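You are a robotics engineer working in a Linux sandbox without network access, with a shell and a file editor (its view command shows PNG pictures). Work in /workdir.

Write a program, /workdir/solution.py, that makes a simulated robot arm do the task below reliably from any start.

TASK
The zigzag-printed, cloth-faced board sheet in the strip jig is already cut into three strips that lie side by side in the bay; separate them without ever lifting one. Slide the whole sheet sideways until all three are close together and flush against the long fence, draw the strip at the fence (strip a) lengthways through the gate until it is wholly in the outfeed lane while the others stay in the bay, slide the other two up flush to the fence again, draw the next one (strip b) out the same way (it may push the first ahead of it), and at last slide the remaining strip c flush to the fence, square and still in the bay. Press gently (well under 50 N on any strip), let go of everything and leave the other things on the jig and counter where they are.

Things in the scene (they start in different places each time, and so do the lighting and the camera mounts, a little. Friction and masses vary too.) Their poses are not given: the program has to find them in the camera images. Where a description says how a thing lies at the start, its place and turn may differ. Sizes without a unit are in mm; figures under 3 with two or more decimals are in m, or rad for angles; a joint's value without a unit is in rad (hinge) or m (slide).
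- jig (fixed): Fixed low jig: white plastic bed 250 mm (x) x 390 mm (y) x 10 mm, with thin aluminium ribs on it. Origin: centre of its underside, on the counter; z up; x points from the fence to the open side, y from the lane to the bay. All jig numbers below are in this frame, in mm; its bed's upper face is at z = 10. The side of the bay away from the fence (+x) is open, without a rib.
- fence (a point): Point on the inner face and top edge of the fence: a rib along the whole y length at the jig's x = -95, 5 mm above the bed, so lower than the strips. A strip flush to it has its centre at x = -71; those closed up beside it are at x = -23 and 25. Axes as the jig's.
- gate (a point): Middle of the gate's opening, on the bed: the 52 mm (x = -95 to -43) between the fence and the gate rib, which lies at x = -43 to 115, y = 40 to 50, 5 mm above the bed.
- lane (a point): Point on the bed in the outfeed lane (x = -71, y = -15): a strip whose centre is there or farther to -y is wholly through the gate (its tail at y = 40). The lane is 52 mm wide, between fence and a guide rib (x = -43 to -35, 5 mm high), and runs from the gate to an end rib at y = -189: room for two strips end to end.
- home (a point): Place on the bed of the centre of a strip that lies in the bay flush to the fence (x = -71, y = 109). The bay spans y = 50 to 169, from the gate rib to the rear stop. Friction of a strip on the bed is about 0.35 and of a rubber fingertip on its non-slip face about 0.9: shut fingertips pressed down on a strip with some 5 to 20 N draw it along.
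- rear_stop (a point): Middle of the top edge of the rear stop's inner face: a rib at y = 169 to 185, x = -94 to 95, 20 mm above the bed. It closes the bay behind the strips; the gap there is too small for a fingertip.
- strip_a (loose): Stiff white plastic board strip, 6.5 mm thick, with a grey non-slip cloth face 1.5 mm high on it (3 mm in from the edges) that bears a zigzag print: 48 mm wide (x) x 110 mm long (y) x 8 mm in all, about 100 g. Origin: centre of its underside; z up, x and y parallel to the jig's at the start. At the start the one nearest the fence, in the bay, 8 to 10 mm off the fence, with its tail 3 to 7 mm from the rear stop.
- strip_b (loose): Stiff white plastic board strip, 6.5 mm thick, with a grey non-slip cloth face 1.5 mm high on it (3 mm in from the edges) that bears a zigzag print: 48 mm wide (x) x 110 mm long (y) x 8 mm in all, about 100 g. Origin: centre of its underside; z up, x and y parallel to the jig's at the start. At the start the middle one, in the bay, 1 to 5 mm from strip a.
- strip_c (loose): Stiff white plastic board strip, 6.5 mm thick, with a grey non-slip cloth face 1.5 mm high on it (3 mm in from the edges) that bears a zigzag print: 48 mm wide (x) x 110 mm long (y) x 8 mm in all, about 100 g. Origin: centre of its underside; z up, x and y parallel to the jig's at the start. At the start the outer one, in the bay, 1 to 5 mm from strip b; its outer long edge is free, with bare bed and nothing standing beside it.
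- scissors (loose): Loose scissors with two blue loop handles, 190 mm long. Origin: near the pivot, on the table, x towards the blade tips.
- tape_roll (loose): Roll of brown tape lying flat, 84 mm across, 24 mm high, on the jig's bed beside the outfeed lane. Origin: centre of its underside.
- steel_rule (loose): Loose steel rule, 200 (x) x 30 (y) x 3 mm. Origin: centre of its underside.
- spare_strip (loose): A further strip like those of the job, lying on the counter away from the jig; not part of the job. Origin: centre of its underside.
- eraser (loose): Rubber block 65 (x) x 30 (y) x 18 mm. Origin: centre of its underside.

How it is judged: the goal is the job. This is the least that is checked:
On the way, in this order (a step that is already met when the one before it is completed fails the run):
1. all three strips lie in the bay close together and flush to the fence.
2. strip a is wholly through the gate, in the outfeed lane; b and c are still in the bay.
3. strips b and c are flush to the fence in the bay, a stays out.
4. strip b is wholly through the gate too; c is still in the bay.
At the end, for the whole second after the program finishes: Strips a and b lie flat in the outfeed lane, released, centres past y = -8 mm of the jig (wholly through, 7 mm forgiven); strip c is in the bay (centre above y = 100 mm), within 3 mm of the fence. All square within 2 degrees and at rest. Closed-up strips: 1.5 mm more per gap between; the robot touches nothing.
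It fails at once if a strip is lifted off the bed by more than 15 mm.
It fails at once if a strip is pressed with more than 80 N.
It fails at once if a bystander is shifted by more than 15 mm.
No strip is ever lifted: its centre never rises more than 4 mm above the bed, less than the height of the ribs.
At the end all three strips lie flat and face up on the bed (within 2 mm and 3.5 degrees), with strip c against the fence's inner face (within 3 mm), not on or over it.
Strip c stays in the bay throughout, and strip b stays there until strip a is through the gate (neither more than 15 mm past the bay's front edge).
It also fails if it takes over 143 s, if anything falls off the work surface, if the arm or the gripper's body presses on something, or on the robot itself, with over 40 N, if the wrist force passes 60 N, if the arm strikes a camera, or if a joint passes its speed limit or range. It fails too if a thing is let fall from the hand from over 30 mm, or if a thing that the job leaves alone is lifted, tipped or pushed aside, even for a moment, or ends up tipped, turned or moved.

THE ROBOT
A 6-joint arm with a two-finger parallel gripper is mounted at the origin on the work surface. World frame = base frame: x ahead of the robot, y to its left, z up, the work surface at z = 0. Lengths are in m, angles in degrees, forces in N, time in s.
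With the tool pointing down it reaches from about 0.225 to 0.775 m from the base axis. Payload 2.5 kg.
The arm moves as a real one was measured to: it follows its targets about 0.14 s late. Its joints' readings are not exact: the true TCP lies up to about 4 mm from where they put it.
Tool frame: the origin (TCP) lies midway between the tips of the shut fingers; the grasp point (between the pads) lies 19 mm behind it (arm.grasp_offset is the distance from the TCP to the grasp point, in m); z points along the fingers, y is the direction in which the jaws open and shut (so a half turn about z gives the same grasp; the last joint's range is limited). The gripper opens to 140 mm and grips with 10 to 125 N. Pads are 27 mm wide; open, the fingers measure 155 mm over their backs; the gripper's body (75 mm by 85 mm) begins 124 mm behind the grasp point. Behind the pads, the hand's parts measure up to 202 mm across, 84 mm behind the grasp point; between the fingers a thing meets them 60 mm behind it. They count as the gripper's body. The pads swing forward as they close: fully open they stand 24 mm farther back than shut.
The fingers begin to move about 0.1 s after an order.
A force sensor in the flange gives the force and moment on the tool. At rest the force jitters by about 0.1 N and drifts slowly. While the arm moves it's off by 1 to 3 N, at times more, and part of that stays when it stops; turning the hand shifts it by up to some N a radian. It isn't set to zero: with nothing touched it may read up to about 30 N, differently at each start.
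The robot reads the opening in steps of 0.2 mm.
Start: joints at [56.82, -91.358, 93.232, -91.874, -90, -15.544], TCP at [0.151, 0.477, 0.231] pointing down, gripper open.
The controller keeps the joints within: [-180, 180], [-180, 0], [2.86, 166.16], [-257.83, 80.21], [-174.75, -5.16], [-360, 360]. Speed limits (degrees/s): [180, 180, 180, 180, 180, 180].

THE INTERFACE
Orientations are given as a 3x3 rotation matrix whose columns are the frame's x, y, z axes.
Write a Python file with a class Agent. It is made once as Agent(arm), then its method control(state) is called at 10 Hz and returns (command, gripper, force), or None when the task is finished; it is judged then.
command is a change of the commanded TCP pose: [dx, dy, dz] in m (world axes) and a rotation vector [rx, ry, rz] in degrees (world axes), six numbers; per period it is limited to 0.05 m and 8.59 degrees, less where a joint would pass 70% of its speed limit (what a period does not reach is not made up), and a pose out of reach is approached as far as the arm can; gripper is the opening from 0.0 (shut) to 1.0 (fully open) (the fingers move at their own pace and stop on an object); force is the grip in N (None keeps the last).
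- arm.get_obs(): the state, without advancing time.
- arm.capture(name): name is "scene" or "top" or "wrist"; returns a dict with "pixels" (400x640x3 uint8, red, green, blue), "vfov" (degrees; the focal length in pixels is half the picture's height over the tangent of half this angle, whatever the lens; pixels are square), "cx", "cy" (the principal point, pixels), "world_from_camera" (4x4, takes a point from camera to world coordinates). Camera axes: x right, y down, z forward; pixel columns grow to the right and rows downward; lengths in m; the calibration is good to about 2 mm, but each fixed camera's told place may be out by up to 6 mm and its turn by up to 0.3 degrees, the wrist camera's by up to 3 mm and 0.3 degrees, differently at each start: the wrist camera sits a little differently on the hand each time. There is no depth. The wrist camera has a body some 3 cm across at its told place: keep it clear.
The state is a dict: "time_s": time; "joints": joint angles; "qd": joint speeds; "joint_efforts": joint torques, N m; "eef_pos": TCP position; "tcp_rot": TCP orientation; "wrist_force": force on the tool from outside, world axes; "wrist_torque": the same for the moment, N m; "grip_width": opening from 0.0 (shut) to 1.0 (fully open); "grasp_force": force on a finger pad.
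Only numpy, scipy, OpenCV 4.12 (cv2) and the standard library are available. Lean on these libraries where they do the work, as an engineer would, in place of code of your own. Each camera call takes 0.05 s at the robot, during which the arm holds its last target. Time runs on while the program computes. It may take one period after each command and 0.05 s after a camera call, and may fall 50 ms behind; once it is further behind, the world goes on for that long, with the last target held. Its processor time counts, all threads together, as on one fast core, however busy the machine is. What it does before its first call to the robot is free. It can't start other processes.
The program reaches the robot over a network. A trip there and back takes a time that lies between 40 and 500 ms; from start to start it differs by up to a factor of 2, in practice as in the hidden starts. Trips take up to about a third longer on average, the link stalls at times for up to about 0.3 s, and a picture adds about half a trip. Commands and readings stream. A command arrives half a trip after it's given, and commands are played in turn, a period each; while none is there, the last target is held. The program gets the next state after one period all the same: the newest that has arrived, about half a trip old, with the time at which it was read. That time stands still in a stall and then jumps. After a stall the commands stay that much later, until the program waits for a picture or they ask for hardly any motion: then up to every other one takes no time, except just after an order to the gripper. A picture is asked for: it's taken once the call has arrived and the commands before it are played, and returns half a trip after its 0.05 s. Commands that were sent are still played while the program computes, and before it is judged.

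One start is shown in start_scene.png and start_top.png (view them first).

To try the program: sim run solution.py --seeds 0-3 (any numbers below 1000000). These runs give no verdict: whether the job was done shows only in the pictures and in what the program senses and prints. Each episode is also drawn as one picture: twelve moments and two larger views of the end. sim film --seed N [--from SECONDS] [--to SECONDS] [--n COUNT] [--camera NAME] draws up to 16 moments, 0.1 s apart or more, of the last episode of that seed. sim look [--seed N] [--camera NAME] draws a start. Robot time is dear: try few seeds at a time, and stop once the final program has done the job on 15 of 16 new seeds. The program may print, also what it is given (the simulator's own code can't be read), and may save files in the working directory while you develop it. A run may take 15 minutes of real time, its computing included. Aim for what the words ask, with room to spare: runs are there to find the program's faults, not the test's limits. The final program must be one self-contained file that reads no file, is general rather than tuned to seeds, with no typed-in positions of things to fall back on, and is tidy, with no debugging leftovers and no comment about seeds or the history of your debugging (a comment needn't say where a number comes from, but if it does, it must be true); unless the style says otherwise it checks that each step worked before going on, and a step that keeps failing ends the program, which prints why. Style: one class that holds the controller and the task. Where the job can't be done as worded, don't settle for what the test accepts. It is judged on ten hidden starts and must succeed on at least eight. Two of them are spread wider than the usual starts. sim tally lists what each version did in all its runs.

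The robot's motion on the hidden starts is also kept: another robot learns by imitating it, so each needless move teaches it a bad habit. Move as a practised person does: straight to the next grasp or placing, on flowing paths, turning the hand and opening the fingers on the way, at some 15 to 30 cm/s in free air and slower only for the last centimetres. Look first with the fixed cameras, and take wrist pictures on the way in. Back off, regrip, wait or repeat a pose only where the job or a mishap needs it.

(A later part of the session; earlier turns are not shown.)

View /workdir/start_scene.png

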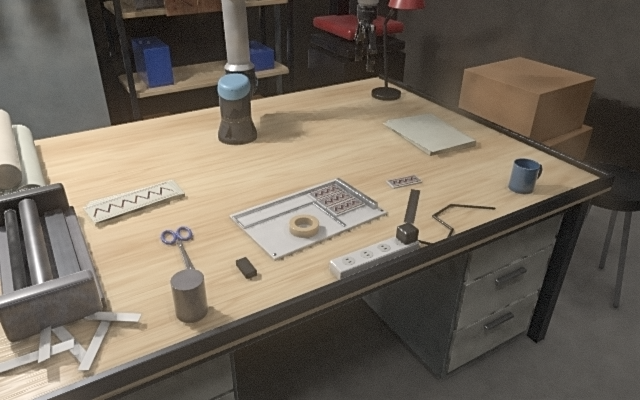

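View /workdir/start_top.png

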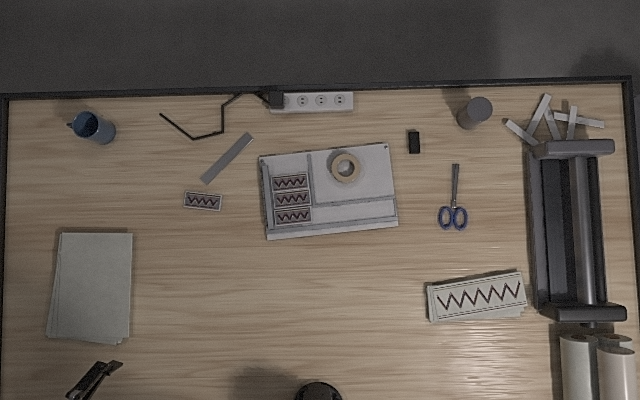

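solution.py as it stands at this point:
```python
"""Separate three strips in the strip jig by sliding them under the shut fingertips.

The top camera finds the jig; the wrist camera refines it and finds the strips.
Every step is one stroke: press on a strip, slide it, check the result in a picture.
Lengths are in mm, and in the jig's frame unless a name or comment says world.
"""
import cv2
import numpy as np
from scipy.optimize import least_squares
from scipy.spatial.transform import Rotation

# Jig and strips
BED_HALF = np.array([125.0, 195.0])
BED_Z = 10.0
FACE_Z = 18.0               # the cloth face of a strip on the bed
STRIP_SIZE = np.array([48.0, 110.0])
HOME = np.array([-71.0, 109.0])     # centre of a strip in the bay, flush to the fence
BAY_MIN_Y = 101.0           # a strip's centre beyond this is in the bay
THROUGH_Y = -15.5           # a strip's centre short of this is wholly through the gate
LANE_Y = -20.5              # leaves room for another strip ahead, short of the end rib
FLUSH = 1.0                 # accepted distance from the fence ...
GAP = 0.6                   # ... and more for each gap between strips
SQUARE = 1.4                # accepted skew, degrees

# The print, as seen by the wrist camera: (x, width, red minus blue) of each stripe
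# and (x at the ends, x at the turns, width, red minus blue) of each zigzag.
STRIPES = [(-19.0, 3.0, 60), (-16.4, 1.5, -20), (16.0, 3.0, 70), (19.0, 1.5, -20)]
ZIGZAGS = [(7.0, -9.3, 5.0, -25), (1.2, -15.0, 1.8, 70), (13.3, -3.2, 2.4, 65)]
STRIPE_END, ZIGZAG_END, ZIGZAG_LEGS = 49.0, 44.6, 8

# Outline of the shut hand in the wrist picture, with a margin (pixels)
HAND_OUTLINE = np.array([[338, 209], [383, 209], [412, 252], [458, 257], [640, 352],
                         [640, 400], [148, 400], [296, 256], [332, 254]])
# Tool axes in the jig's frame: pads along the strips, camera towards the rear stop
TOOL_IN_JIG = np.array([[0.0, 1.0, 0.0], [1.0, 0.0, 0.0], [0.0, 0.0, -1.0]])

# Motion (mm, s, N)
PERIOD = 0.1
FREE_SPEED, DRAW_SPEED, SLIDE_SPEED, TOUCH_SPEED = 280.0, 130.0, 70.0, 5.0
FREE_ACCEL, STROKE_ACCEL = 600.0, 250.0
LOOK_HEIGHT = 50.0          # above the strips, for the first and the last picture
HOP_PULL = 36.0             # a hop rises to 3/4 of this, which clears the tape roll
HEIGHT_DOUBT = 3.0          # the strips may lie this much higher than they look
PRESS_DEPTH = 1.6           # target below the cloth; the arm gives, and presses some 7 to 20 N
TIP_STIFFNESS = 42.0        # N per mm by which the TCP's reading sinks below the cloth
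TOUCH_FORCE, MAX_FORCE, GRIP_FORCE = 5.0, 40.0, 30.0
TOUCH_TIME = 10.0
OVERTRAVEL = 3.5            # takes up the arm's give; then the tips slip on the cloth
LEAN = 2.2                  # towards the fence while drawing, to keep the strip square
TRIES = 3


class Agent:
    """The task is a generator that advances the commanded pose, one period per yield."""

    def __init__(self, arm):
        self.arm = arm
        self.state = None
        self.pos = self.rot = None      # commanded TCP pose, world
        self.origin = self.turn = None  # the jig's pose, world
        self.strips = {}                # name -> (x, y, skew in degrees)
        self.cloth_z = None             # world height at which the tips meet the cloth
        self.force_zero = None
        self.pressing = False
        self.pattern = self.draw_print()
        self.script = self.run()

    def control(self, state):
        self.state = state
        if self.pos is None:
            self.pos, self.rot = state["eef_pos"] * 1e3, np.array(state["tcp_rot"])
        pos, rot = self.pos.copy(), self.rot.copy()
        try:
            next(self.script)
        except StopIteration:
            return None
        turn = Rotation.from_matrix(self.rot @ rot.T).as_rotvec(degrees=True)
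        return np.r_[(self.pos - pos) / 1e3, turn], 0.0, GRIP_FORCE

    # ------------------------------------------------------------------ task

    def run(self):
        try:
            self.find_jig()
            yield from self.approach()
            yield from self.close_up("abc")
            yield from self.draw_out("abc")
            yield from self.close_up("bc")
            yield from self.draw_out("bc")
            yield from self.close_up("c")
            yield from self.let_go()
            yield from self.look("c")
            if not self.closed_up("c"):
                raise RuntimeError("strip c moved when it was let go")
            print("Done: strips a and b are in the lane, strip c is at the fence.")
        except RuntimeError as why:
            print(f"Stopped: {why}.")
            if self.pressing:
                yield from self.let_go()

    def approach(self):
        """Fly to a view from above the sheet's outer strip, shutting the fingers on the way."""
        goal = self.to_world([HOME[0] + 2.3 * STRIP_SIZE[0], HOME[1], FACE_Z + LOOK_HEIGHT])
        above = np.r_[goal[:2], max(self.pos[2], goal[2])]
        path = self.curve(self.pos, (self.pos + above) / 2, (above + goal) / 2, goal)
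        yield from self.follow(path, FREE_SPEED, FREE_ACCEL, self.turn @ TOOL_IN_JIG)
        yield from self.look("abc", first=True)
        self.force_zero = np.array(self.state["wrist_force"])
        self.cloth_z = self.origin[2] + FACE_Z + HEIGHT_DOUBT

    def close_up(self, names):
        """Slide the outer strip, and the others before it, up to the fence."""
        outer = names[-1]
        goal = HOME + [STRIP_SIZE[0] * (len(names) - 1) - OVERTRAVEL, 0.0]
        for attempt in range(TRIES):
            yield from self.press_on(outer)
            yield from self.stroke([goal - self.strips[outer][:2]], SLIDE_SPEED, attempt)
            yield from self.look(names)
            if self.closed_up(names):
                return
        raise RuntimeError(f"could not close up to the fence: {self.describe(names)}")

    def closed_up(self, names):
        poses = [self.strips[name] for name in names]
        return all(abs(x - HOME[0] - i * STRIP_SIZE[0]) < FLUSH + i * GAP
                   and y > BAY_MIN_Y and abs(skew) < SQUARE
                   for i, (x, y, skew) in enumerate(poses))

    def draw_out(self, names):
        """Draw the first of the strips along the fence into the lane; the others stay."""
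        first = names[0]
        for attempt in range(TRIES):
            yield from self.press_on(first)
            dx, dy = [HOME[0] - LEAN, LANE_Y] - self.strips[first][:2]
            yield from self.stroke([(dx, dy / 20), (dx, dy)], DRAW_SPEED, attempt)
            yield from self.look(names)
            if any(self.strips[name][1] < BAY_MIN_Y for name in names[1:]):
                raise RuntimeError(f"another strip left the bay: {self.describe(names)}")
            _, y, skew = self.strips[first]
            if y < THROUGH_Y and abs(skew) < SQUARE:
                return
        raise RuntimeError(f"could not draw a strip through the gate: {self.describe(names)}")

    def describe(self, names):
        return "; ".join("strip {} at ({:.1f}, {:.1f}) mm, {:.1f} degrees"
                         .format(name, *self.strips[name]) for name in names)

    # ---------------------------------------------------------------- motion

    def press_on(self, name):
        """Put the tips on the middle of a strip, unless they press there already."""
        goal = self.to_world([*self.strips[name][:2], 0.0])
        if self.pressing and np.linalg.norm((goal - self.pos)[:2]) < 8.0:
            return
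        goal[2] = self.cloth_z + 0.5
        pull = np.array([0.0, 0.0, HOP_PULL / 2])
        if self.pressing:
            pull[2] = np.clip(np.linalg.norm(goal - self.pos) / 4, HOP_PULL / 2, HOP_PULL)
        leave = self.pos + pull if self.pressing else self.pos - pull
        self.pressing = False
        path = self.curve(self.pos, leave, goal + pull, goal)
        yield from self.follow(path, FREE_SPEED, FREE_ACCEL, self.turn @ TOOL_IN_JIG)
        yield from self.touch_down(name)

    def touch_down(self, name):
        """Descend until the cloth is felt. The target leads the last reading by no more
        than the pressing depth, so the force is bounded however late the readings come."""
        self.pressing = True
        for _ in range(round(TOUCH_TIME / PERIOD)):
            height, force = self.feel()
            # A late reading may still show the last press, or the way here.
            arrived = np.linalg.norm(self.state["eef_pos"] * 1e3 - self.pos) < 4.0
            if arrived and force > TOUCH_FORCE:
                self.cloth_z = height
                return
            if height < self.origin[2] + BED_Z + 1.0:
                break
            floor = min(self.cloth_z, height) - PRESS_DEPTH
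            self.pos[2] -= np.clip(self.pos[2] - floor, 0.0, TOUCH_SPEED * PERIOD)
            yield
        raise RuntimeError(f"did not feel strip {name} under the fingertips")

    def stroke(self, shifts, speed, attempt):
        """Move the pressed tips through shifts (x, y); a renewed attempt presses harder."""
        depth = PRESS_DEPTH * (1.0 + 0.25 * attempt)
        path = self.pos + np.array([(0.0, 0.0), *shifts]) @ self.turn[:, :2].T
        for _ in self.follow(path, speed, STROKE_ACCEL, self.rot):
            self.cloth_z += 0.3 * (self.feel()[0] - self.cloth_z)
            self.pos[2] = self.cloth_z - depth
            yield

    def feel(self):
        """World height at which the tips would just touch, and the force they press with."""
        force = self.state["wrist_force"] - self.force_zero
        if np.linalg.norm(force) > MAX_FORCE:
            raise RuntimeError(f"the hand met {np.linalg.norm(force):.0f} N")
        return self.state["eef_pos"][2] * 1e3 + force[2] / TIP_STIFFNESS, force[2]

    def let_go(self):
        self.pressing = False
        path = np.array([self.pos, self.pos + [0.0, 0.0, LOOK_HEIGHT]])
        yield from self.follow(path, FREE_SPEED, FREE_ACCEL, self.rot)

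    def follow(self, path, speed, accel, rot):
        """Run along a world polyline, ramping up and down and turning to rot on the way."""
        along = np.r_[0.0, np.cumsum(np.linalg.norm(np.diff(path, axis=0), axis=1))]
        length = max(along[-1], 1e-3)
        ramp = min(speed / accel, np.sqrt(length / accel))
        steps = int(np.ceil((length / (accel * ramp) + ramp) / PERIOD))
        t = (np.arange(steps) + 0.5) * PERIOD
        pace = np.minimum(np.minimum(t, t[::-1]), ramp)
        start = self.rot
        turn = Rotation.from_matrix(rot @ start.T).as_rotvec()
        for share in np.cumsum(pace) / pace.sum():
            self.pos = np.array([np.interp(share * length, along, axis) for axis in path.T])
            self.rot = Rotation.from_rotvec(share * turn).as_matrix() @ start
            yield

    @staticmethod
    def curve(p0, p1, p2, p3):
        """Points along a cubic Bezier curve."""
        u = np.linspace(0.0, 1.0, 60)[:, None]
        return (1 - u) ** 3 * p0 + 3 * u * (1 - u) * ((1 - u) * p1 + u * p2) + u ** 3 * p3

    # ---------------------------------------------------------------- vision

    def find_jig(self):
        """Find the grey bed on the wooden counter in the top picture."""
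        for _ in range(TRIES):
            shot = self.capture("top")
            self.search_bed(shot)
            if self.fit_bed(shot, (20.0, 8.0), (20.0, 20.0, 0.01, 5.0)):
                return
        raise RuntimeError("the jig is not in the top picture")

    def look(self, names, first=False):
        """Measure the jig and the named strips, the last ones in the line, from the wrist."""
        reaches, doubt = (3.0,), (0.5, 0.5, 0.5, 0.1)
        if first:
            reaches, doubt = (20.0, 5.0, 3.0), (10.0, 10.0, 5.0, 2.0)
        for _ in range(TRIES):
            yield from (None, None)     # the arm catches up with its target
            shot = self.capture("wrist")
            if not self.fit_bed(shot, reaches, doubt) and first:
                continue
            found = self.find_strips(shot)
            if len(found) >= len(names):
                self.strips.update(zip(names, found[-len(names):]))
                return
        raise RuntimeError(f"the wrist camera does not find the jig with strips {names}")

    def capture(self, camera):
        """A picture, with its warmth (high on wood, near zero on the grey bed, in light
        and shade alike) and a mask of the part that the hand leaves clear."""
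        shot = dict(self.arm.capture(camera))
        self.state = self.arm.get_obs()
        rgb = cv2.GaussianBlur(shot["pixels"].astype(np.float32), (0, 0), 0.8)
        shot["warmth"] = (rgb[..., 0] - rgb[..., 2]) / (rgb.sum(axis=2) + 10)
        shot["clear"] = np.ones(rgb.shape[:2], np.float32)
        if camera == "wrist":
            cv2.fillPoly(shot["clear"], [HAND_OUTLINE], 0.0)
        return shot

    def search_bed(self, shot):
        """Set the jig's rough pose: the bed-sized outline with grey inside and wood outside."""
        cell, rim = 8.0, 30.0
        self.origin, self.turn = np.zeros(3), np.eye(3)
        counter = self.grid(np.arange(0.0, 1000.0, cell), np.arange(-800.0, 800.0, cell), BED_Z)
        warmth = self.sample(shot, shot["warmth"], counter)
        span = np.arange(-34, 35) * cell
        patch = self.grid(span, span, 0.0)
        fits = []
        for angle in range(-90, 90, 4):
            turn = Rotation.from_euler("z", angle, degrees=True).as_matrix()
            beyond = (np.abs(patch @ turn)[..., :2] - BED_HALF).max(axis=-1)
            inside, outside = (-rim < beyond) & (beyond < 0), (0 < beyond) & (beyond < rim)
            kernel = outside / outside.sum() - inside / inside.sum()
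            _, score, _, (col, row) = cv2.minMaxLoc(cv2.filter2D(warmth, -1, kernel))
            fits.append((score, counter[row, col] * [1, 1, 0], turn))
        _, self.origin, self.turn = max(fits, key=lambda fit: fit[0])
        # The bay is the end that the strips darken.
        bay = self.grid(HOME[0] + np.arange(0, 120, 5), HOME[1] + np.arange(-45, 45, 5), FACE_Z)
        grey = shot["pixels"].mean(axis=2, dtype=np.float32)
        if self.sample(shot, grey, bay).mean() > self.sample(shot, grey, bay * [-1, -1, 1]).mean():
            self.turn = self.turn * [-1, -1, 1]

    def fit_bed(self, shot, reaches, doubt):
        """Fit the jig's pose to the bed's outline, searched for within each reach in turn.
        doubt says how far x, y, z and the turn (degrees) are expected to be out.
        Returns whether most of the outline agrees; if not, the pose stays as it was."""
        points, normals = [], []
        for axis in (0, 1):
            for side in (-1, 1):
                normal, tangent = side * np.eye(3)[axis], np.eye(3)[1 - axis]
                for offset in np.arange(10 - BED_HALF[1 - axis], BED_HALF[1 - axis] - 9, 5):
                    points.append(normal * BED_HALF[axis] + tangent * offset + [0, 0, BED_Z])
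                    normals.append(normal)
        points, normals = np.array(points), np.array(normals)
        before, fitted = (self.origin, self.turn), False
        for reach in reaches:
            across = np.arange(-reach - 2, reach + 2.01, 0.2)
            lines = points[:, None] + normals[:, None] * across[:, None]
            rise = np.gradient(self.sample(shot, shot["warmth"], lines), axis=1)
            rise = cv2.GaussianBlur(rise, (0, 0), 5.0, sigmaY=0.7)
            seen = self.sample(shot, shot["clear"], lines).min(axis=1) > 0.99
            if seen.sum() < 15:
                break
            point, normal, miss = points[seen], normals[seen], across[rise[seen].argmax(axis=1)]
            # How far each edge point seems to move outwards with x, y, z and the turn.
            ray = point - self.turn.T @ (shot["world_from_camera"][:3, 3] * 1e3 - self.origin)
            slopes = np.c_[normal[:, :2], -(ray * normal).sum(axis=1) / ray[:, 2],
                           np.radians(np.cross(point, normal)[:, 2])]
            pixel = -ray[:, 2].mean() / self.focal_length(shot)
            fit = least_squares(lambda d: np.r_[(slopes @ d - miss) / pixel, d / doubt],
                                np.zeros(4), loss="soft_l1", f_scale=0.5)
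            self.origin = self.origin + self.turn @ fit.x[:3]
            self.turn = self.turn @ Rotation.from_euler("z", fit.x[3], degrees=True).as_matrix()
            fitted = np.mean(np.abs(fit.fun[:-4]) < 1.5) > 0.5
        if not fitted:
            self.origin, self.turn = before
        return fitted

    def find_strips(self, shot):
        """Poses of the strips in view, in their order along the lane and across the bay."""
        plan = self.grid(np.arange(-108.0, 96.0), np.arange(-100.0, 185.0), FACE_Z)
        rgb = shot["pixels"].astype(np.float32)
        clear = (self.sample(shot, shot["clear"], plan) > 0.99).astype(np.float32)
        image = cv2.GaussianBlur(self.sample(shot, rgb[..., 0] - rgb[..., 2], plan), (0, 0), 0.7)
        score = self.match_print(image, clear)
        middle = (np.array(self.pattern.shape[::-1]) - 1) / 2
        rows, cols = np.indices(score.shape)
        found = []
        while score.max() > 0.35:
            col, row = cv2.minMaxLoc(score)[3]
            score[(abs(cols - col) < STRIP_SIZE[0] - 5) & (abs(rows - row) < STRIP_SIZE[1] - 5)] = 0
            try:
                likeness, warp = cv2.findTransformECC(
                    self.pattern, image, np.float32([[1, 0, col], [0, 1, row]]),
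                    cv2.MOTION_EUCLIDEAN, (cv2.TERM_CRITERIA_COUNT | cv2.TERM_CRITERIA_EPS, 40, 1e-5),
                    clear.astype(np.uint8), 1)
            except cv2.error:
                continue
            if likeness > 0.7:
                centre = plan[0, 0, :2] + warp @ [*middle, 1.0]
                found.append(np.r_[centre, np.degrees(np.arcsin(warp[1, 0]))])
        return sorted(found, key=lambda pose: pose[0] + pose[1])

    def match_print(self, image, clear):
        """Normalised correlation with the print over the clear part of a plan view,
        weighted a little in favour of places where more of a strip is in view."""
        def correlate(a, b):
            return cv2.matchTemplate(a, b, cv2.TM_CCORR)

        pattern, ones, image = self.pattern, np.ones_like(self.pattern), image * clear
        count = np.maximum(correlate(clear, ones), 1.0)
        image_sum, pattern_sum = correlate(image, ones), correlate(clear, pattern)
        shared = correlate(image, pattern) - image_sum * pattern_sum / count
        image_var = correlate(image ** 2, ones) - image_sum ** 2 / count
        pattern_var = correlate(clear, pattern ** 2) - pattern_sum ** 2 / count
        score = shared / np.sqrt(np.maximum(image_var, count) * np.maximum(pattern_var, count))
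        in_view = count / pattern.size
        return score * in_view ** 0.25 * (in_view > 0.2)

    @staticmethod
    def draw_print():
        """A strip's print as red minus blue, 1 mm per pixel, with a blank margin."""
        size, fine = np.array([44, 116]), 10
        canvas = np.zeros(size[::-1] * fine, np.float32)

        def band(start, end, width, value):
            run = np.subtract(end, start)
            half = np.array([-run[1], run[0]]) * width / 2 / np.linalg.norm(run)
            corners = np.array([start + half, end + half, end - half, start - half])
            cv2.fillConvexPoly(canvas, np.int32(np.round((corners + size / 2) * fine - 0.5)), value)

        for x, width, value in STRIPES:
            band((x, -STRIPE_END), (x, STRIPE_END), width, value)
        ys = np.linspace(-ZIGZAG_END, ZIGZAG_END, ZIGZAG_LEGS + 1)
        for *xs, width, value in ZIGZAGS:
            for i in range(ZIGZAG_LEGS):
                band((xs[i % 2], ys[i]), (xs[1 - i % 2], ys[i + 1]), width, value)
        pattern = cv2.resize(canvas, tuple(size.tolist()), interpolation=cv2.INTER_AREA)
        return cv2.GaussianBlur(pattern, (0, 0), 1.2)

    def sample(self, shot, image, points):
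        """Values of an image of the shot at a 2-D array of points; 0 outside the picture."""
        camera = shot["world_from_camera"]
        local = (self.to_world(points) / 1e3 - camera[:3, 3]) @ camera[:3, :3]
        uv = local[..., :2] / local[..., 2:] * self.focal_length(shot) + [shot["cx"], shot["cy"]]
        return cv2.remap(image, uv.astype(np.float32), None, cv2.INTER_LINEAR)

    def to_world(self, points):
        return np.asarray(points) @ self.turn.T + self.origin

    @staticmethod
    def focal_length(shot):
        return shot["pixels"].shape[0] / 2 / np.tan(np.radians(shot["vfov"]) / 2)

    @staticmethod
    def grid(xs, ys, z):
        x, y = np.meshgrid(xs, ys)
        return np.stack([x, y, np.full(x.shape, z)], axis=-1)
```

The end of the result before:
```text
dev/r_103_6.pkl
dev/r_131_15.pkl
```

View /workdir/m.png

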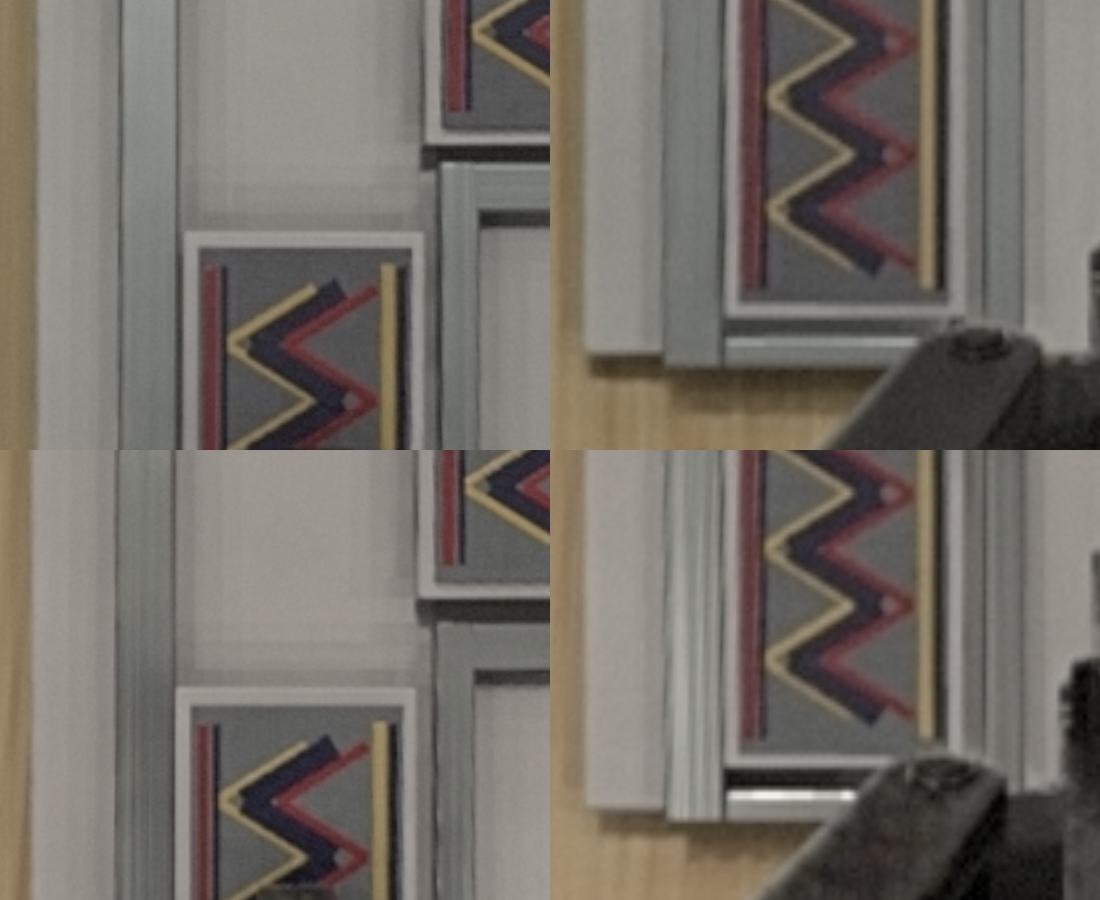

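```bash
cd /workdir; python3 - <<'E'
s=open('solution.py').read()
def rep(a,b):
    global s
    assert s.count(a)==1,a
    s=s.replace(a,b)
rep("HEIGHT_DOUBT = 3.0","HEIGHT_DOUBT = 4.5")
rep("PRESS_DEPTH = 1.6 ","PRESS_DEPTH = 1.5 ")
rep("presses some 7 to 20 N","presses some 10 to 20 N")
rep('''print("Done: strips a and b are in the lane, strip c is at the fence.")''','''print(f"Done: strip a is ahead of b in the lane; {self.describe('bc')}.")''')
open('solution.py','w').write(s)
E
sim run solution.py --seeds 200-207 | grep -v printed
```

```text
seed 200: ran (25.55 s, 0.09 s of it while the program computed)
  peaks (forces smoothed over 0.04 s; joint_speed as a share of its limit): {'wrist_N': 17.45, 'joint_speed': 0.22}
    Done: strip a is ahead of b in the lane; strip b at (-70.1, -18.8) mm, 0.5 degrees; strip c at (-70.5, 108.6) mm, 0.3 degrees.
seed 201: ran (28.31 s, 0.15 s of it while the program computed)
  peaks (forces smoothed over 0.04 s; joint_speed as a share of its limit): {'wrist_N': 18.37, 'joint_speed': 0.24}
    Done: strip a is ahead of b in the lane; strip b at (-70.6, -20.3) mm, 0.4 degrees; strip c at (-70.7, 108.8) mm, 0.2 degrees.
seed 202: ran (27.09 s, 0.08 s of it while the program computed)
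  peaks (forces smoothed over 0.04 s; joint_speed as a share of its limit): {'wrist_N': 21.76, 'joint_speed': 0.25}
    Done: strip a is ahead of b in the lane; strip b at (-70.5, -20.2) mm, 0.3 degrees; strip c at (-71.0, 108.4) mm, 0.1 degrees.
seed 203: ran (24.23 s, 0.15 s of it while the program computed)
  peaks (forces smoothed over 0.04 s; joint_speed as a share of its limit): {'wrist_N': 18.63, 'joint_speed': 0.21}
    Done: strip a is ahead of b in the lane; strip b at (-70.4, -18.8) mm, 0.5 degrees; strip c at (-70.5, 109.0) mm, 0.2 degrees.
seed 204: ran (26.35 s, 0.07 s of it while the program computed)
  peaks (forces smoothed over 0.04 s; joint_speed as a share of its limit): {'wrist_N': 21.18, 'joint_speed': 0.21}
    Done: strip a is ahead of b in the lane; strip b at (-70.3, -19.0) mm, 0.5 degrees; strip c at (-70.5, 108.5) mm, 0.4 degrees.
seed 205: ran (25.91 s, 0.12 s of it while the program computed)
  peaks (forces smoothed over 0.04 s; joint_speed as a share of its limit): {'wrist_N': 22.54, 'joint_speed': 0.23}
    Done: strip a is ahead of b in the lane; strip b at (-70.6, -20.2) mm, 0.3 degrees; strip c at (-70.6, 109.4) mm, 0.3 degrees.
seed 206: ran (25.07 s, 0.31 s of it while the program computed)
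  peaks (forces smoothed over 0.04 s; joint_speed as a share of its limit): {'wrist_N': 22.31, 'joint_speed': 0.22}
    Done: strip a is ahead of b in the lane; strip b at (-70.0, -19.5) mm, 0.4 degrees; strip c at (-70.5, 109.0) mm, 0.4 degrees.
seed 207: ran (28.32 s, 0.09 s of it while the program computed)
  peaks (forces smoothed over 0.04 s; joint_speed as a share of its limit): {'wrist_N': 24.44, 'joint_speed': 0.25}
    Done: strip a is ahead of b in the lane; strip b at (-70.3, -20.2) mm, 0.4 degrees; strip c at (-70.4, 108.5) mm, 0.3 degrees.
seed 200 drawn, picture: /workdir/pics/film_19_200.png
seed 201 drawn, picture: /workdir/pics/film_19_201.png
seed 202 drawn, picture: /workdir/pics/film_19_202.png
seed 203 drawn, picture: /workdir/pics/film_19_203.png
seed 204 drawn, picture: /workdir/pics/film_19_204.png
seed 205 drawn, picture: /workdir/pics/film_19_205.png
seed 206 drawn, picture: /workdir/pics/film_19_206.png
seed 207 drawn, picture: /workdir/pics/film_19_207.png
8 run
```

```bash
cd /workdir; sim run solution.py --seeds 208-215 | grep -v -e printed -e drawn; python3 - <<'E'
import cv2,glob,numpy as np
fs=[glob.glob(f'pics/film_*_{s}.png')[0] for s in range(200,216)]
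im=[cv2.imread(f) for f in fs]
t=[cv2.resize(i[790:1000,760:1060],None,fx=1.5,fy=1.5,interpolation=cv2.INTER_CUBIC) for i in im]
cv2.imwrite('m.png',np.vstack([np.hstack(t[i:i+4]) for i in range(0,16,4)]))
t=[cv2.resize(i[675:,:600],None,fx=.65,fy=.65,interpolation=cv2.INTER_AREA) for i in im]
cv2.imwrite('m2.png',np.vstack([np.hstack(t[i:i+4]) for i in range(0,16,4)]))
E
sim tally
```

View /workdir/m.png

View /workdir/m2.png

```bash
cd /workdir; sed -n 1,225p solution.py
```

```text
seed 208: ran (30.89 s, 0.23 s of it while the program computed)
  peaks (forces smoothed over 0.04 s; joint_speed as a share of its limit): {'wrist_N': 21.81, 'joint_speed': 0.26}
    Done: strip a is ahead of b in the lane; strip b at (-70.4, -19.9) mm, 0.4 degrees; strip c at (-70.5, 108.5) mm, 0.2 degrees.
seed 209: ran (25.5 s, 0.1 s of it while the program computed)
  peaks (forces smoothed over 0.04 s; joint_speed as a share of its limit): {'wrist_N': 24.28, 'joint_speed': 0.21}
    Done: strip a is ahead of b in the lane; strip b at (-70.5, -19.6) mm, 0.3 degrees; strip c at (-70.7, 108.7) mm, 0.3 degrees.
seed 210: ran (28.12 s, 0.13 s of it while the program computed)
  peaks (forces smoothed over 0.04 s; joint_speed as a share of its limit): {'wrist_N': 18.64, 'joint_speed': 0.23}
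    Done: strip a is ahead of b in the lane; strip b at (-70.5, -19.8) mm, 0.2 degrees; strip c at (-70.6, 108.3) mm, 0.3 degrees.
seed 211: ran (28.35 s, 0.18 s of it while the program computed)
  peaks (forces smoothed over 0.04 s; joint_speed as a share of its limit): {'wrist_N': 23.03, 'joint_speed': 0.24}
    Done: strip a is ahead of b in the lane; strip b at (-70.4, -19.9) mm, 0.5 degrees; strip c at (-70.6, 109.3) mm, 0.3 degrees.
seed 212: ran (30.06 s, 0.06 s of it while the program computed)
  peaks (forces smoothed over 0.04 s; joint_speed as a share of its limit): {'wrist_N': 20.95, 'joint_speed': 0.25}
    Done: strip a is ahead of b in the lane; strip b at (-70.6, -20.0) mm, 0.5 degrees; strip c at (-70.8, 108.5) mm, 0.4 degrees.
seed 213: ran (30.52 s, 0.34 s of it while the program computed)
  peaks (forces smoothed over 0.04 s; joint_speed as a share of its limit): {'wrist_N': 27.38, 'joint_speed': 0.24}
    Done: strip a is ahead of b in the lane; strip b at (-70.3, -19.8) mm, 0.4 degrees; strip c at (-70.4, 109.1) mm, 0.3 degrees.
seed 214: ran (25.11 s, 0.3 s of it while the program computed)
  peaks (forces smoothed over 0.04 s; joint_speed as a share of its limit): {'wrist_N': 18.29, 'joint_speed': 0.26}
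    Done: strip a is ahead of b in the lane; strip b at (-70.6, -20.0) mm, 0.4 degrees; strip c at (-70.9, 109.1) mm, 0.0 degrees.
seed 215: ran (25.22 s, 0.31 s of it while the program computed)
  peaks (forces smoothed over 0.04 s; joint_speed as a share of its limit): {'wrist_N': 20.53, 'joint_speed': 0.26}
    Done: strip a is ahead of b in the lane; strip b at (-70.3, -19.9) mm, 0.4 degrees; strip c at (-70.4, 107.9) mm, 0.3 degrees.
8 run
version 1, dev/probe0.py: 2 runs, on seeds 0-1; peak wrist force 0 N, highest fall 0 mm, largest shift of a thing to be left alone 0 mm
version 2, dev/probe1.py: 1 runs, on seeds 0; peak wrist force 21 N, highest fall 0 mm, largest shift of a thing to be left alone 0 mm
version 3, dev/dev.py: 2 runs, on seeds 1-2; peak wrist force 21 N, highest fall 0 mm, largest shift of a thing to be left alone 0 mm
version 4, dev/dev.py: 5 runs, on seeds 103,115,127,130,133; peak wrist force 25 N, highest fall 0 mm, largest shift of a thing to be left alone 0 mm
version 5, dev/fault.py: 1 runs, on seeds 118; peak wrist force 27 N, highest fall 0 mm, largest shift of a thing to be left alone 0 mm
version 6, solution.py as it stands: 16 runs, on seeds 200-215; peak wrist force 27 N, highest fall 0 mm, largest shift of a thing to be left alone 0 mm
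```

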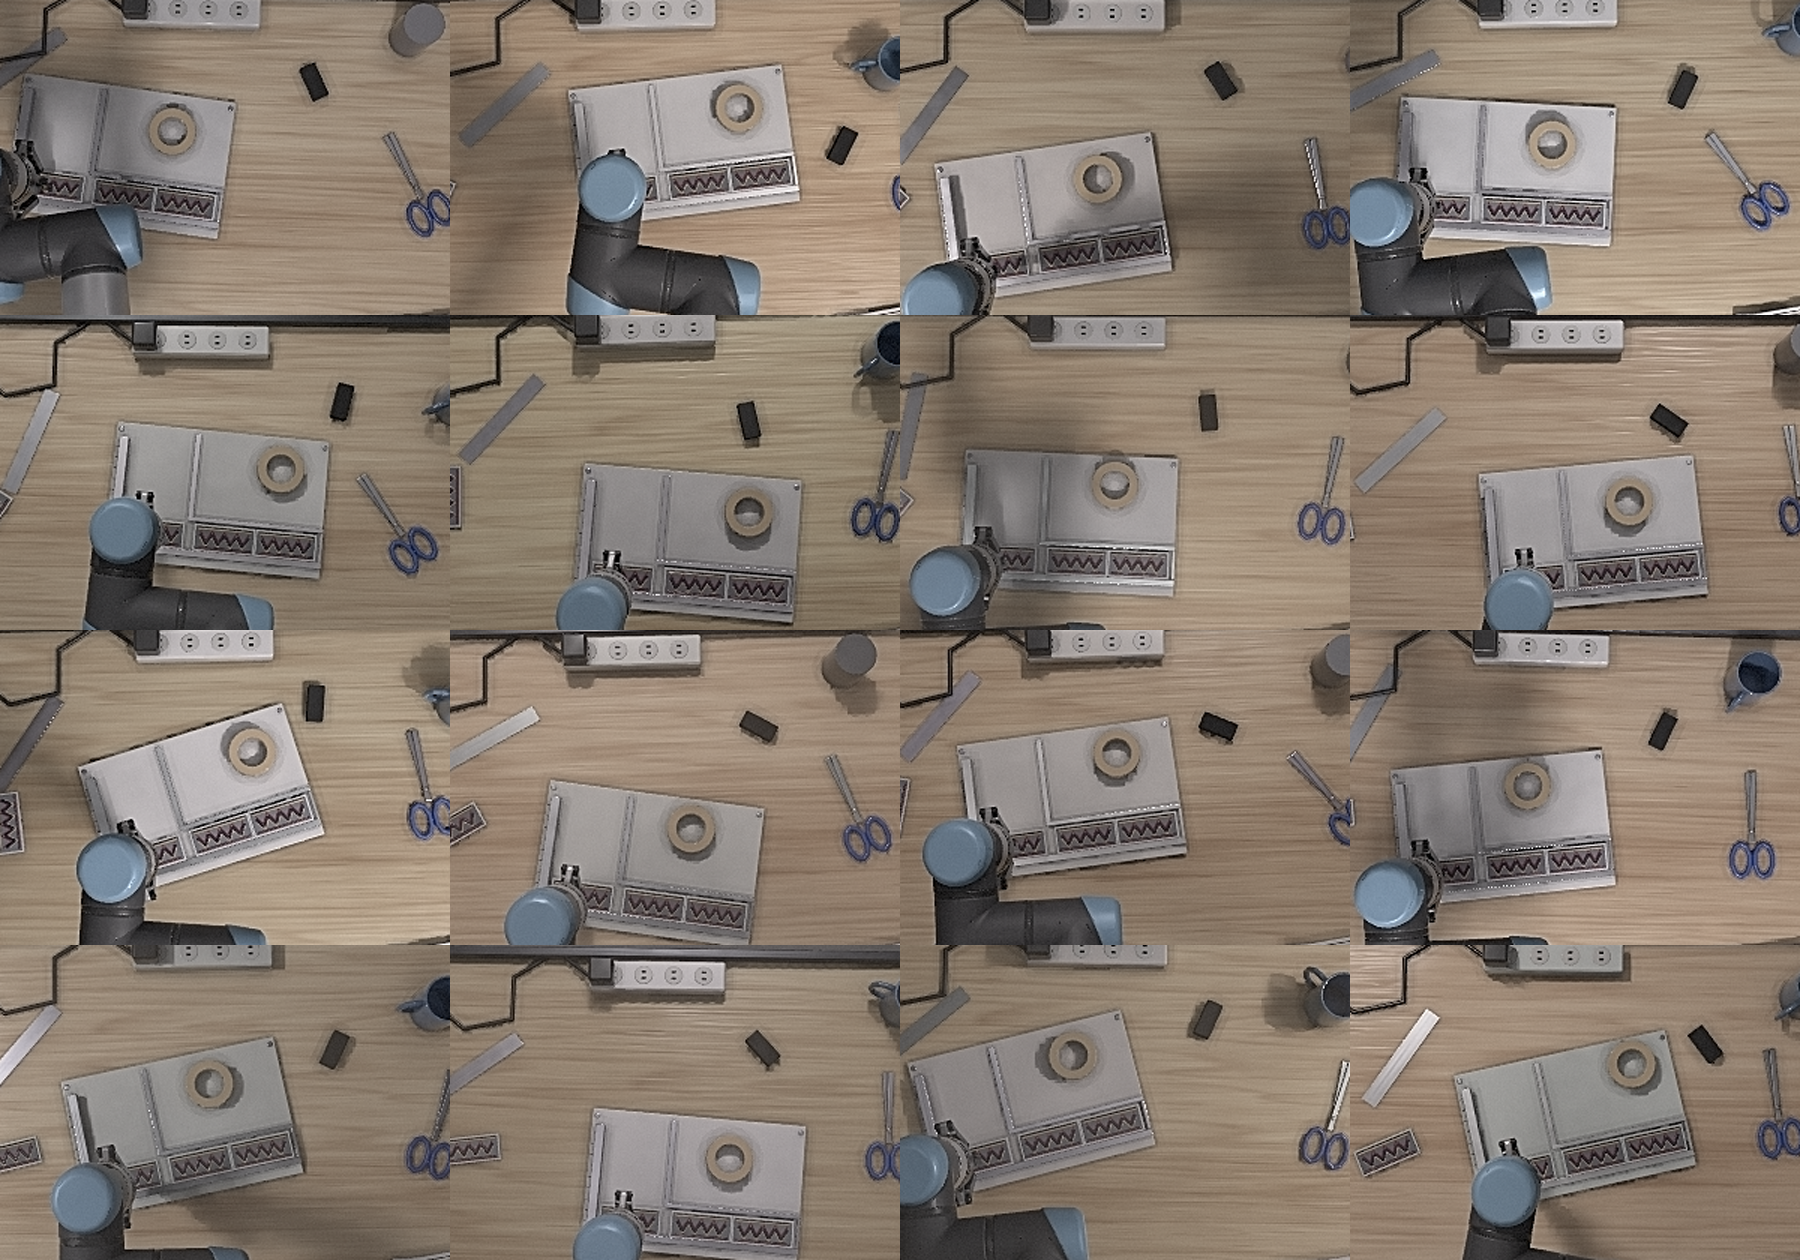

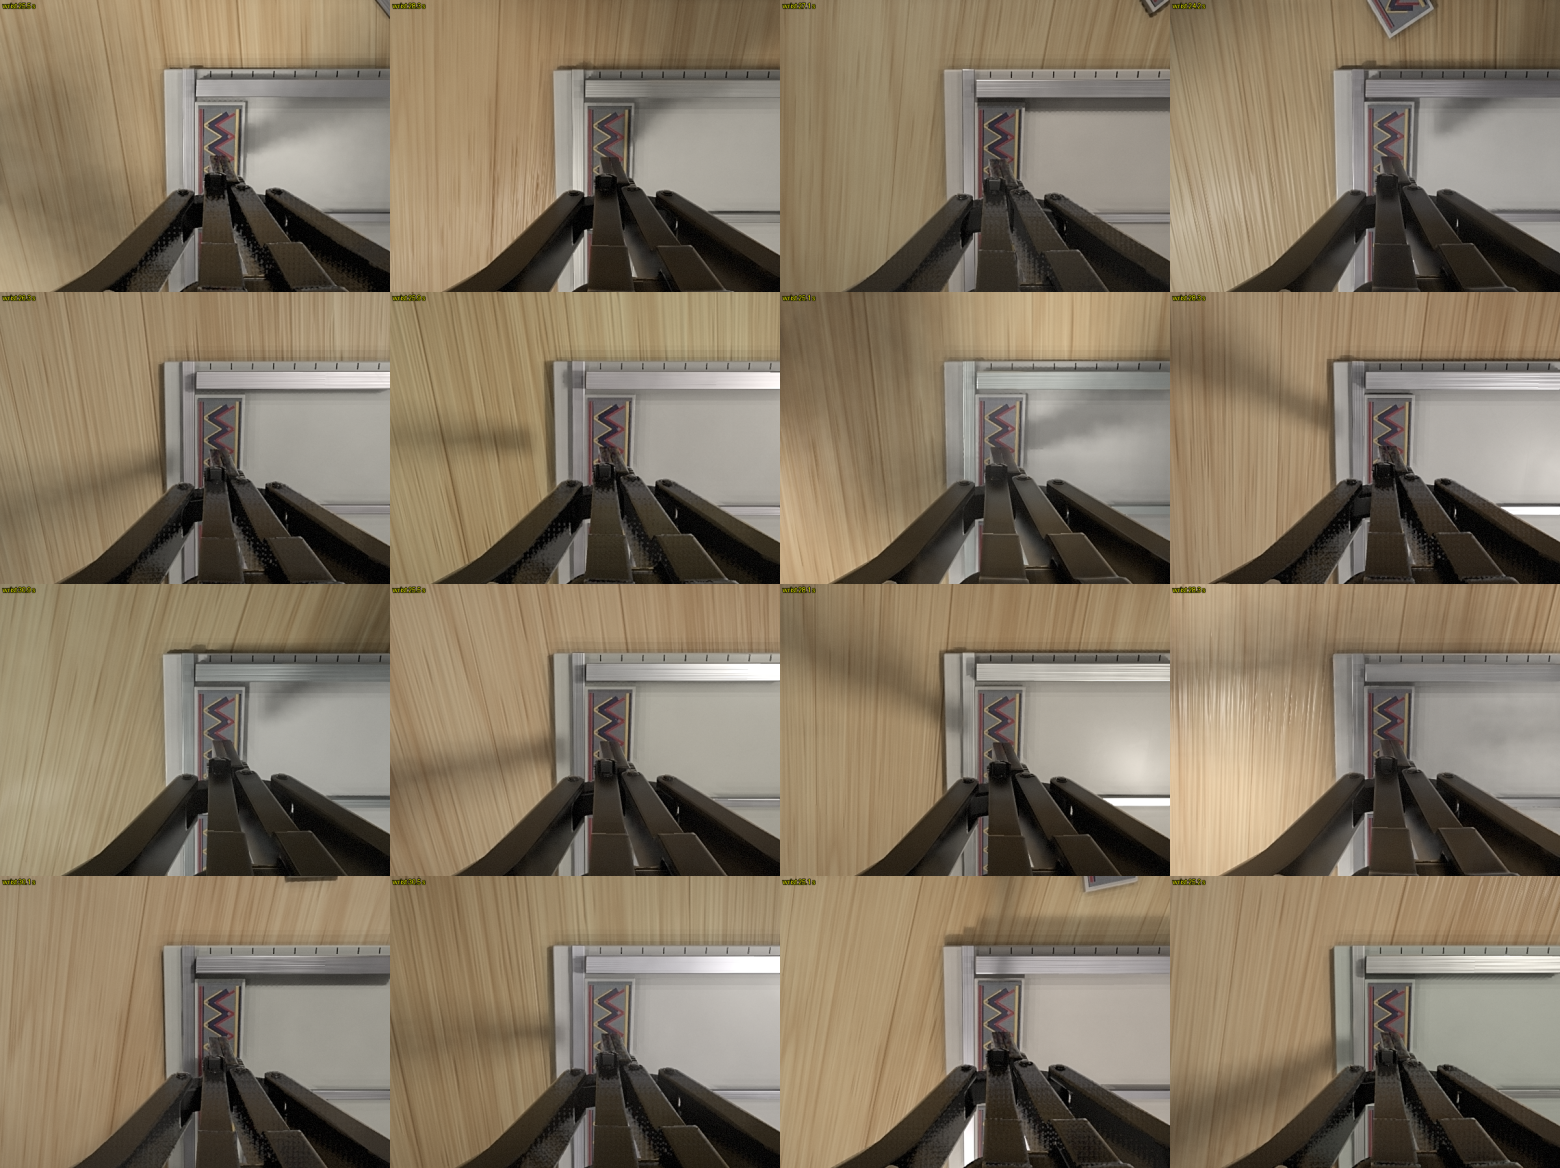

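```text
"""Separate three strips in the strip jig by sliding them under the shut fingertips.

The top camera finds the jig; the wrist camera refines it and finds the strips.
Every step is one stroke: press on a strip, slide it, check the result in a picture.
Lengths are in mm, and in the jig's frame unless a name or comment says world.
"""
import cv2
import numpy as np
from scipy.optimize import least_squares
from scipy.spatial.transform import Rotation

# Jig and strips
BED_HALF = np.array([125.0, 195.0])
BED_Z = 10.0
FACE_Z = 18.0               # the cloth face of a strip on the bed
STRIP_SIZE = np.array([48.0, 110.0])
HOME = np.array([-71.0, 109.0])     # centre of a strip in the bay, flush to the fence
BAY_MIN_Y = 101.0           # a strip's centre beyond this is in the bay
THROUGH_Y = -15.5           # a strip's centre short of this is wholly through the gate
LANE_Y = -20.5              # leaves room for another strip ahead, short of the end rib
FLUSH = 1.0                 # accepted distance from the fence ...
GAP = 0.6                   # ... and more for each gap between strips
SQUARE = 1.4                # accepted skew, degrees

# The print, as seen by the wrist camera: (x, width, red minus blue) of each stripe
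# and (x at the ends, x at the turns, width, red minus blue) of each zigzag.
STRIPES = [(-19.0, 3.0, 60), (-16.4, 1.5, -20), (16.0, 3.0, 70), (19.0, 1.5, -20)]
ZIGZAGS = [(7.0, -9.3, 5.0, -25), (1.2, -15.0, 1.8, 70), (13.3, -3.2, 2.4, 65)]
STRIPE_END, ZIGZAG_END, ZIGZAG_LEGS = 49.0, 44.6, 8

# Outline of the shut hand in the wrist picture, with a margin (pixels)
HAND_OUTLINE = np.array([[338, 209], [383, 209], [412, 252], [458, 257], [640, 352],
                         [640, 400], [148, 400], [296, 256], [332, 254]])
# Tool axes in the jig's frame: pads along the strips, camera towards the rear stop
TOOL_IN_JIG = np.array([[0.0, 1.0, 0.0], [1.0, 0.0, 0.0], [0.0, 0.0, -1.0]])

# Motion (mm, s, N)
PERIOD = 0.1
FREE_SPEED, DRAW_SPEED, SLIDE_SPEED, TOUCH_SPEED = 280.0, 130.0, 70.0, 5.0
FREE_ACCEL, STROKE_ACCEL = 600.0, 250.0
LOOK_HEIGHT = 50.0          # above the strips, for the first and the last picture
HOP_PULL = 36.0             # a hop rises to 3/4 of this, which clears the tape roll
HEIGHT_DOUBT = 4.5          # the strips may lie this much higher than they look
PRESS_DEPTH = 1.5           # target below the cloth; the arm gives, and presses some 10 to 20 N
TIP_STIFFNESS = 42.0        # N per mm by which the TCP's reading sinks below the cloth
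TOUCH_FORCE, MAX_FORCE, GRIP_FORCE = 5.0, 40.0, 30.0
TOUCH_TIME = 10.0
OVERTRAVEL = 3.5            # takes up the arm's give; then the tips slip on the cloth
LEAN = 2.2                  # towards the fence while drawing, to keep the strip square
TRIES = 3


class Agent:
    """The task is a generator that advances the commanded pose, one period per yield."""

    def __init__(self, arm):
        self.arm = arm
        self.state = None
        self.pos = self.rot = None      # commanded TCP pose, world
        self.origin = self.turn = None  # the jig's pose, world
        self.strips = {}                # name -> (x, y, skew in degrees)
        self.cloth_z = None             # world height at which the tips meet the cloth
        self.force_zero = None
        self.pressing = False
        self.pattern = self.draw_print()
        self.script = self.run()

    def control(self, state):
        self.state = state
        if self.pos is None:
            self.pos, self.rot = state["eef_pos"] * 1e3, np.array(state["tcp_rot"])
        pos, rot = self.pos.copy(), self.rot.copy()
        try:
            next(self.script)
        except StopIteration:
            return None
        turn = Rotation.from_matrix(self.rot @ rot.T).as_rotvec(degrees=True)
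        return np.r_[(self.pos - pos) / 1e3, turn], 0.0, GRIP_FORCE

    # ------------------------------------------------------------------ task

    def run(self):
        try:
            self.find_jig()
            yield from self.approach()
            yield from self.close_up("abc")
            yield from self.draw_out("abc")
            yield from self.close_up("bc")
            yield from self.draw_out("bc")
            yield from self.close_up("c")
            yield from self.let_go()
            yield from self.look("c")
            if not self.closed_up("c"):
                raise RuntimeError("strip c moved when it was let go")
            print(f"Done: strip a is ahead of b in the lane; {self.describe('bc')}.")
        except RuntimeError as why:
            print(f"Stopped: {why}.")
            if self.pressing:
                yield from self.let_go()

    def approach(self):
        """Fly to a view from above the sheet's outer strip, shutting the fingers on the way."""
        goal = self.to_world([HOME[0] + 2.3 * STRIP_SIZE[0], HOME[1], FACE_Z + LOOK_HEIGHT])
        above = np.r_[goal[:2], max(self.pos[2], goal[2])]
        path = self.curve(self.pos, (self.pos + above) / 2, (above + goal) / 2, goal)
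        yield from self.follow(path, FREE_SPEED, FREE_ACCEL, self.turn @ TOOL_IN_JIG)
        yield from self.look("abc", first=True)
        self.force_zero = np.array(self.state["wrist_force"])
        self.cloth_z = self.origin[2] + FACE_Z + HEIGHT_DOUBT

    def close_up(self, names):
        """Slide the outer strip, and the others before it, up to the fence."""
        outer = names[-1]
        goal = HOME + [STRIP_SIZE[0] * (len(names) - 1) - OVERTRAVEL, 0.0]
        for attempt in range(TRIES):
            yield from self.press_on(outer)
            yield from self.stroke([goal - self.strips[outer][:2]], SLIDE_SPEED, attempt)
            yield from self.look(names)
            if self.closed_up(names):
                return
        raise RuntimeError(f"could not close up to the fence: {self.describe(names)}")

    def closed_up(self, names):
        poses = [self.strips[name] for name in names]
        return all(abs(x - HOME[0] - i * STRIP_SIZE[0]) < FLUSH + i * GAP
                   and y > BAY_MIN_Y and abs(skew) < SQUARE
                   for i, (x, y, skew) in enumerate(poses))

    def draw_out(self, names):
        """Draw the first of the strips along the fence into the lane; the others stay."""
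        first = names[0]
        for attempt in range(TRIES):
            yield from self.press_on(first)
            dx, dy = [HOME[0] - LEAN, LANE_Y] - self.strips[first][:2]
            yield from self.stroke([(dx, dy / 20), (dx, dy)], DRAW_SPEED, attempt)
            yield from self.look(names)
            if any(self.strips[name][1] < BAY_MIN_Y for name in names[1:]):
                raise RuntimeError(f"another strip left the bay: {self.describe(names)}")
            _, y, skew = self.strips[first]
            if y < THROUGH_Y and abs(skew) < SQUARE:
                return
        raise RuntimeError(f"could not draw a strip through the gate: {self.describe(names)}")

    def describe(self, names):
        return "; ".join("strip {} at ({:.1f}, {:.1f}) mm, {:.1f} degrees"
                         .format(name, *self.strips[name]) for name in names)

    # ---------------------------------------------------------------- motion

    def press_on(self, name):
        """Put the tips on the middle of a strip, unless they press there already."""
        goal = self.to_world([*self.strips[name][:2], 0.0])
        if self.pressing and np.linalg.norm((goal - self.pos)[:2]) < 8.0:
            return
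        goal[2] = self.cloth_z + 0.5
        pull = np.array([0.0, 0.0, HOP_PULL / 2])
        if self.pressing:
            pull[2] = np.clip(np.linalg.norm(goal - self.pos) / 4, HOP_PULL / 2, HOP_PULL)
        leave = self.pos + pull if self.pressing else self.pos - pull
        self.pressing = False
        path = self.curve(self.pos, leave, goal + pull, goal)
        yield from self.follow(path, FREE_SPEED, FREE_ACCEL, self.turn @ TOOL_IN_JIG)
        yield from self.touch_down(name)

    def touch_down(self, name):
        """Descend until the cloth is felt. The target leads the last reading by no more
        than the pressing depth, so the force is bounded however late the readings come."""
        self.pressing = True
        for _ in range(round(TOUCH_TIME / PERIOD)):
            height, force = self.feel()
            # A late reading may still show the last press, or the way here.
            arrived = np.linalg.norm(self.state["eef_pos"] * 1e3 - self.pos) < 4.0
            if arrived and force > TOUCH_FORCE:
                self.cloth_z = height
                return
            if height < self.origin[2] + BED_Z + 1.0:
                break
            floor = min(self.cloth_z, height) - PRESS_DEPTH
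            self.pos[2] -= np.clip(self.pos[2] - floor, 0.0, TOUCH_SPEED * PERIOD)
            yield
        raise RuntimeError(f"did not feel strip {name} under the fingertips")

    def stroke(self, shifts, speed, attempt):
        """Move the pressed tips through shifts (x, y); a renewed attempt presses harder."""
        depth = PRESS_DEPTH * (1.0 + 0.25 * attempt)
        path = self.pos + np.array([(0.0, 0.0), *shifts]) @ self.turn[:, :2].T
        for _ in self.follow(path, speed, STROKE_ACCEL, self.rot):
            self.cloth_z += 0.3 * (self.feel()[0] - self.cloth_z)
            self.pos[2] = self.cloth_z - depth
            yield

    def feel(self):
        """World height at which the tips would just touch, and the force they press with."""
        force = self.state["wrist_force"] - self.force_zero
        if np.linalg.norm(force) > MAX_FORCE:
            raise RuntimeError(f"the hand met {np.linalg.norm(force):.0f} N")
        return self.state["eef_pos"][2] * 1e3 + force[2] / TIP_STIFFNESS, force[2]

    def let_go(self):
        self.pressing = False
        path = np.array([self.pos, self.pos + [0.0, 0.0, LOOK_HEIGHT]])
        yield from self.follow(path, FREE_SPEED, FREE_ACCEL, self.rot)

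    def follow(self, path, speed, accel, rot):
        """Run along a world polyline, ramping up and down and turning to rot on the way."""
        along = np.r_[0.0, np.cumsum(np.linalg.norm(np.diff(path, axis=0), axis=1))]
        length = max(along[-1], 1e-3)
        ramp = min(speed / accel, np.sqrt(length / accel))
        steps = int(np.ceil((length / (accel * ramp) + ramp) / PERIOD))
        t = (np.arange(steps) + 0.5) * PERIOD
        pace = np.minimum(np.minimum(t, t[::-1]), ramp)
        start = self.rot
        turn = Rotation.from_matrix(rot @ start.T).as_rotvec()
        for share in np.cumsum(pace) / pace.sum():
            self.pos = np.array([np.interp(share * length, along, axis) for axis in path.T])
            self.rot = Rotation.from_rotvec(share * turn).as_matrix() @ start
            yield

    @staticmethod
    def curve(p0, p1, p2, p3):
        """Points along a cubic Bezier curve."""
        u = np.linspace(0.0, 1.0, 60)[:, None]
        return (1 - u) ** 3 * p0 + 3 * u * (1 - u) * ((1 - u) * p1 + u * p2) + u ** 3 * p3

    # ---------------------------------------------------------------- vision
```

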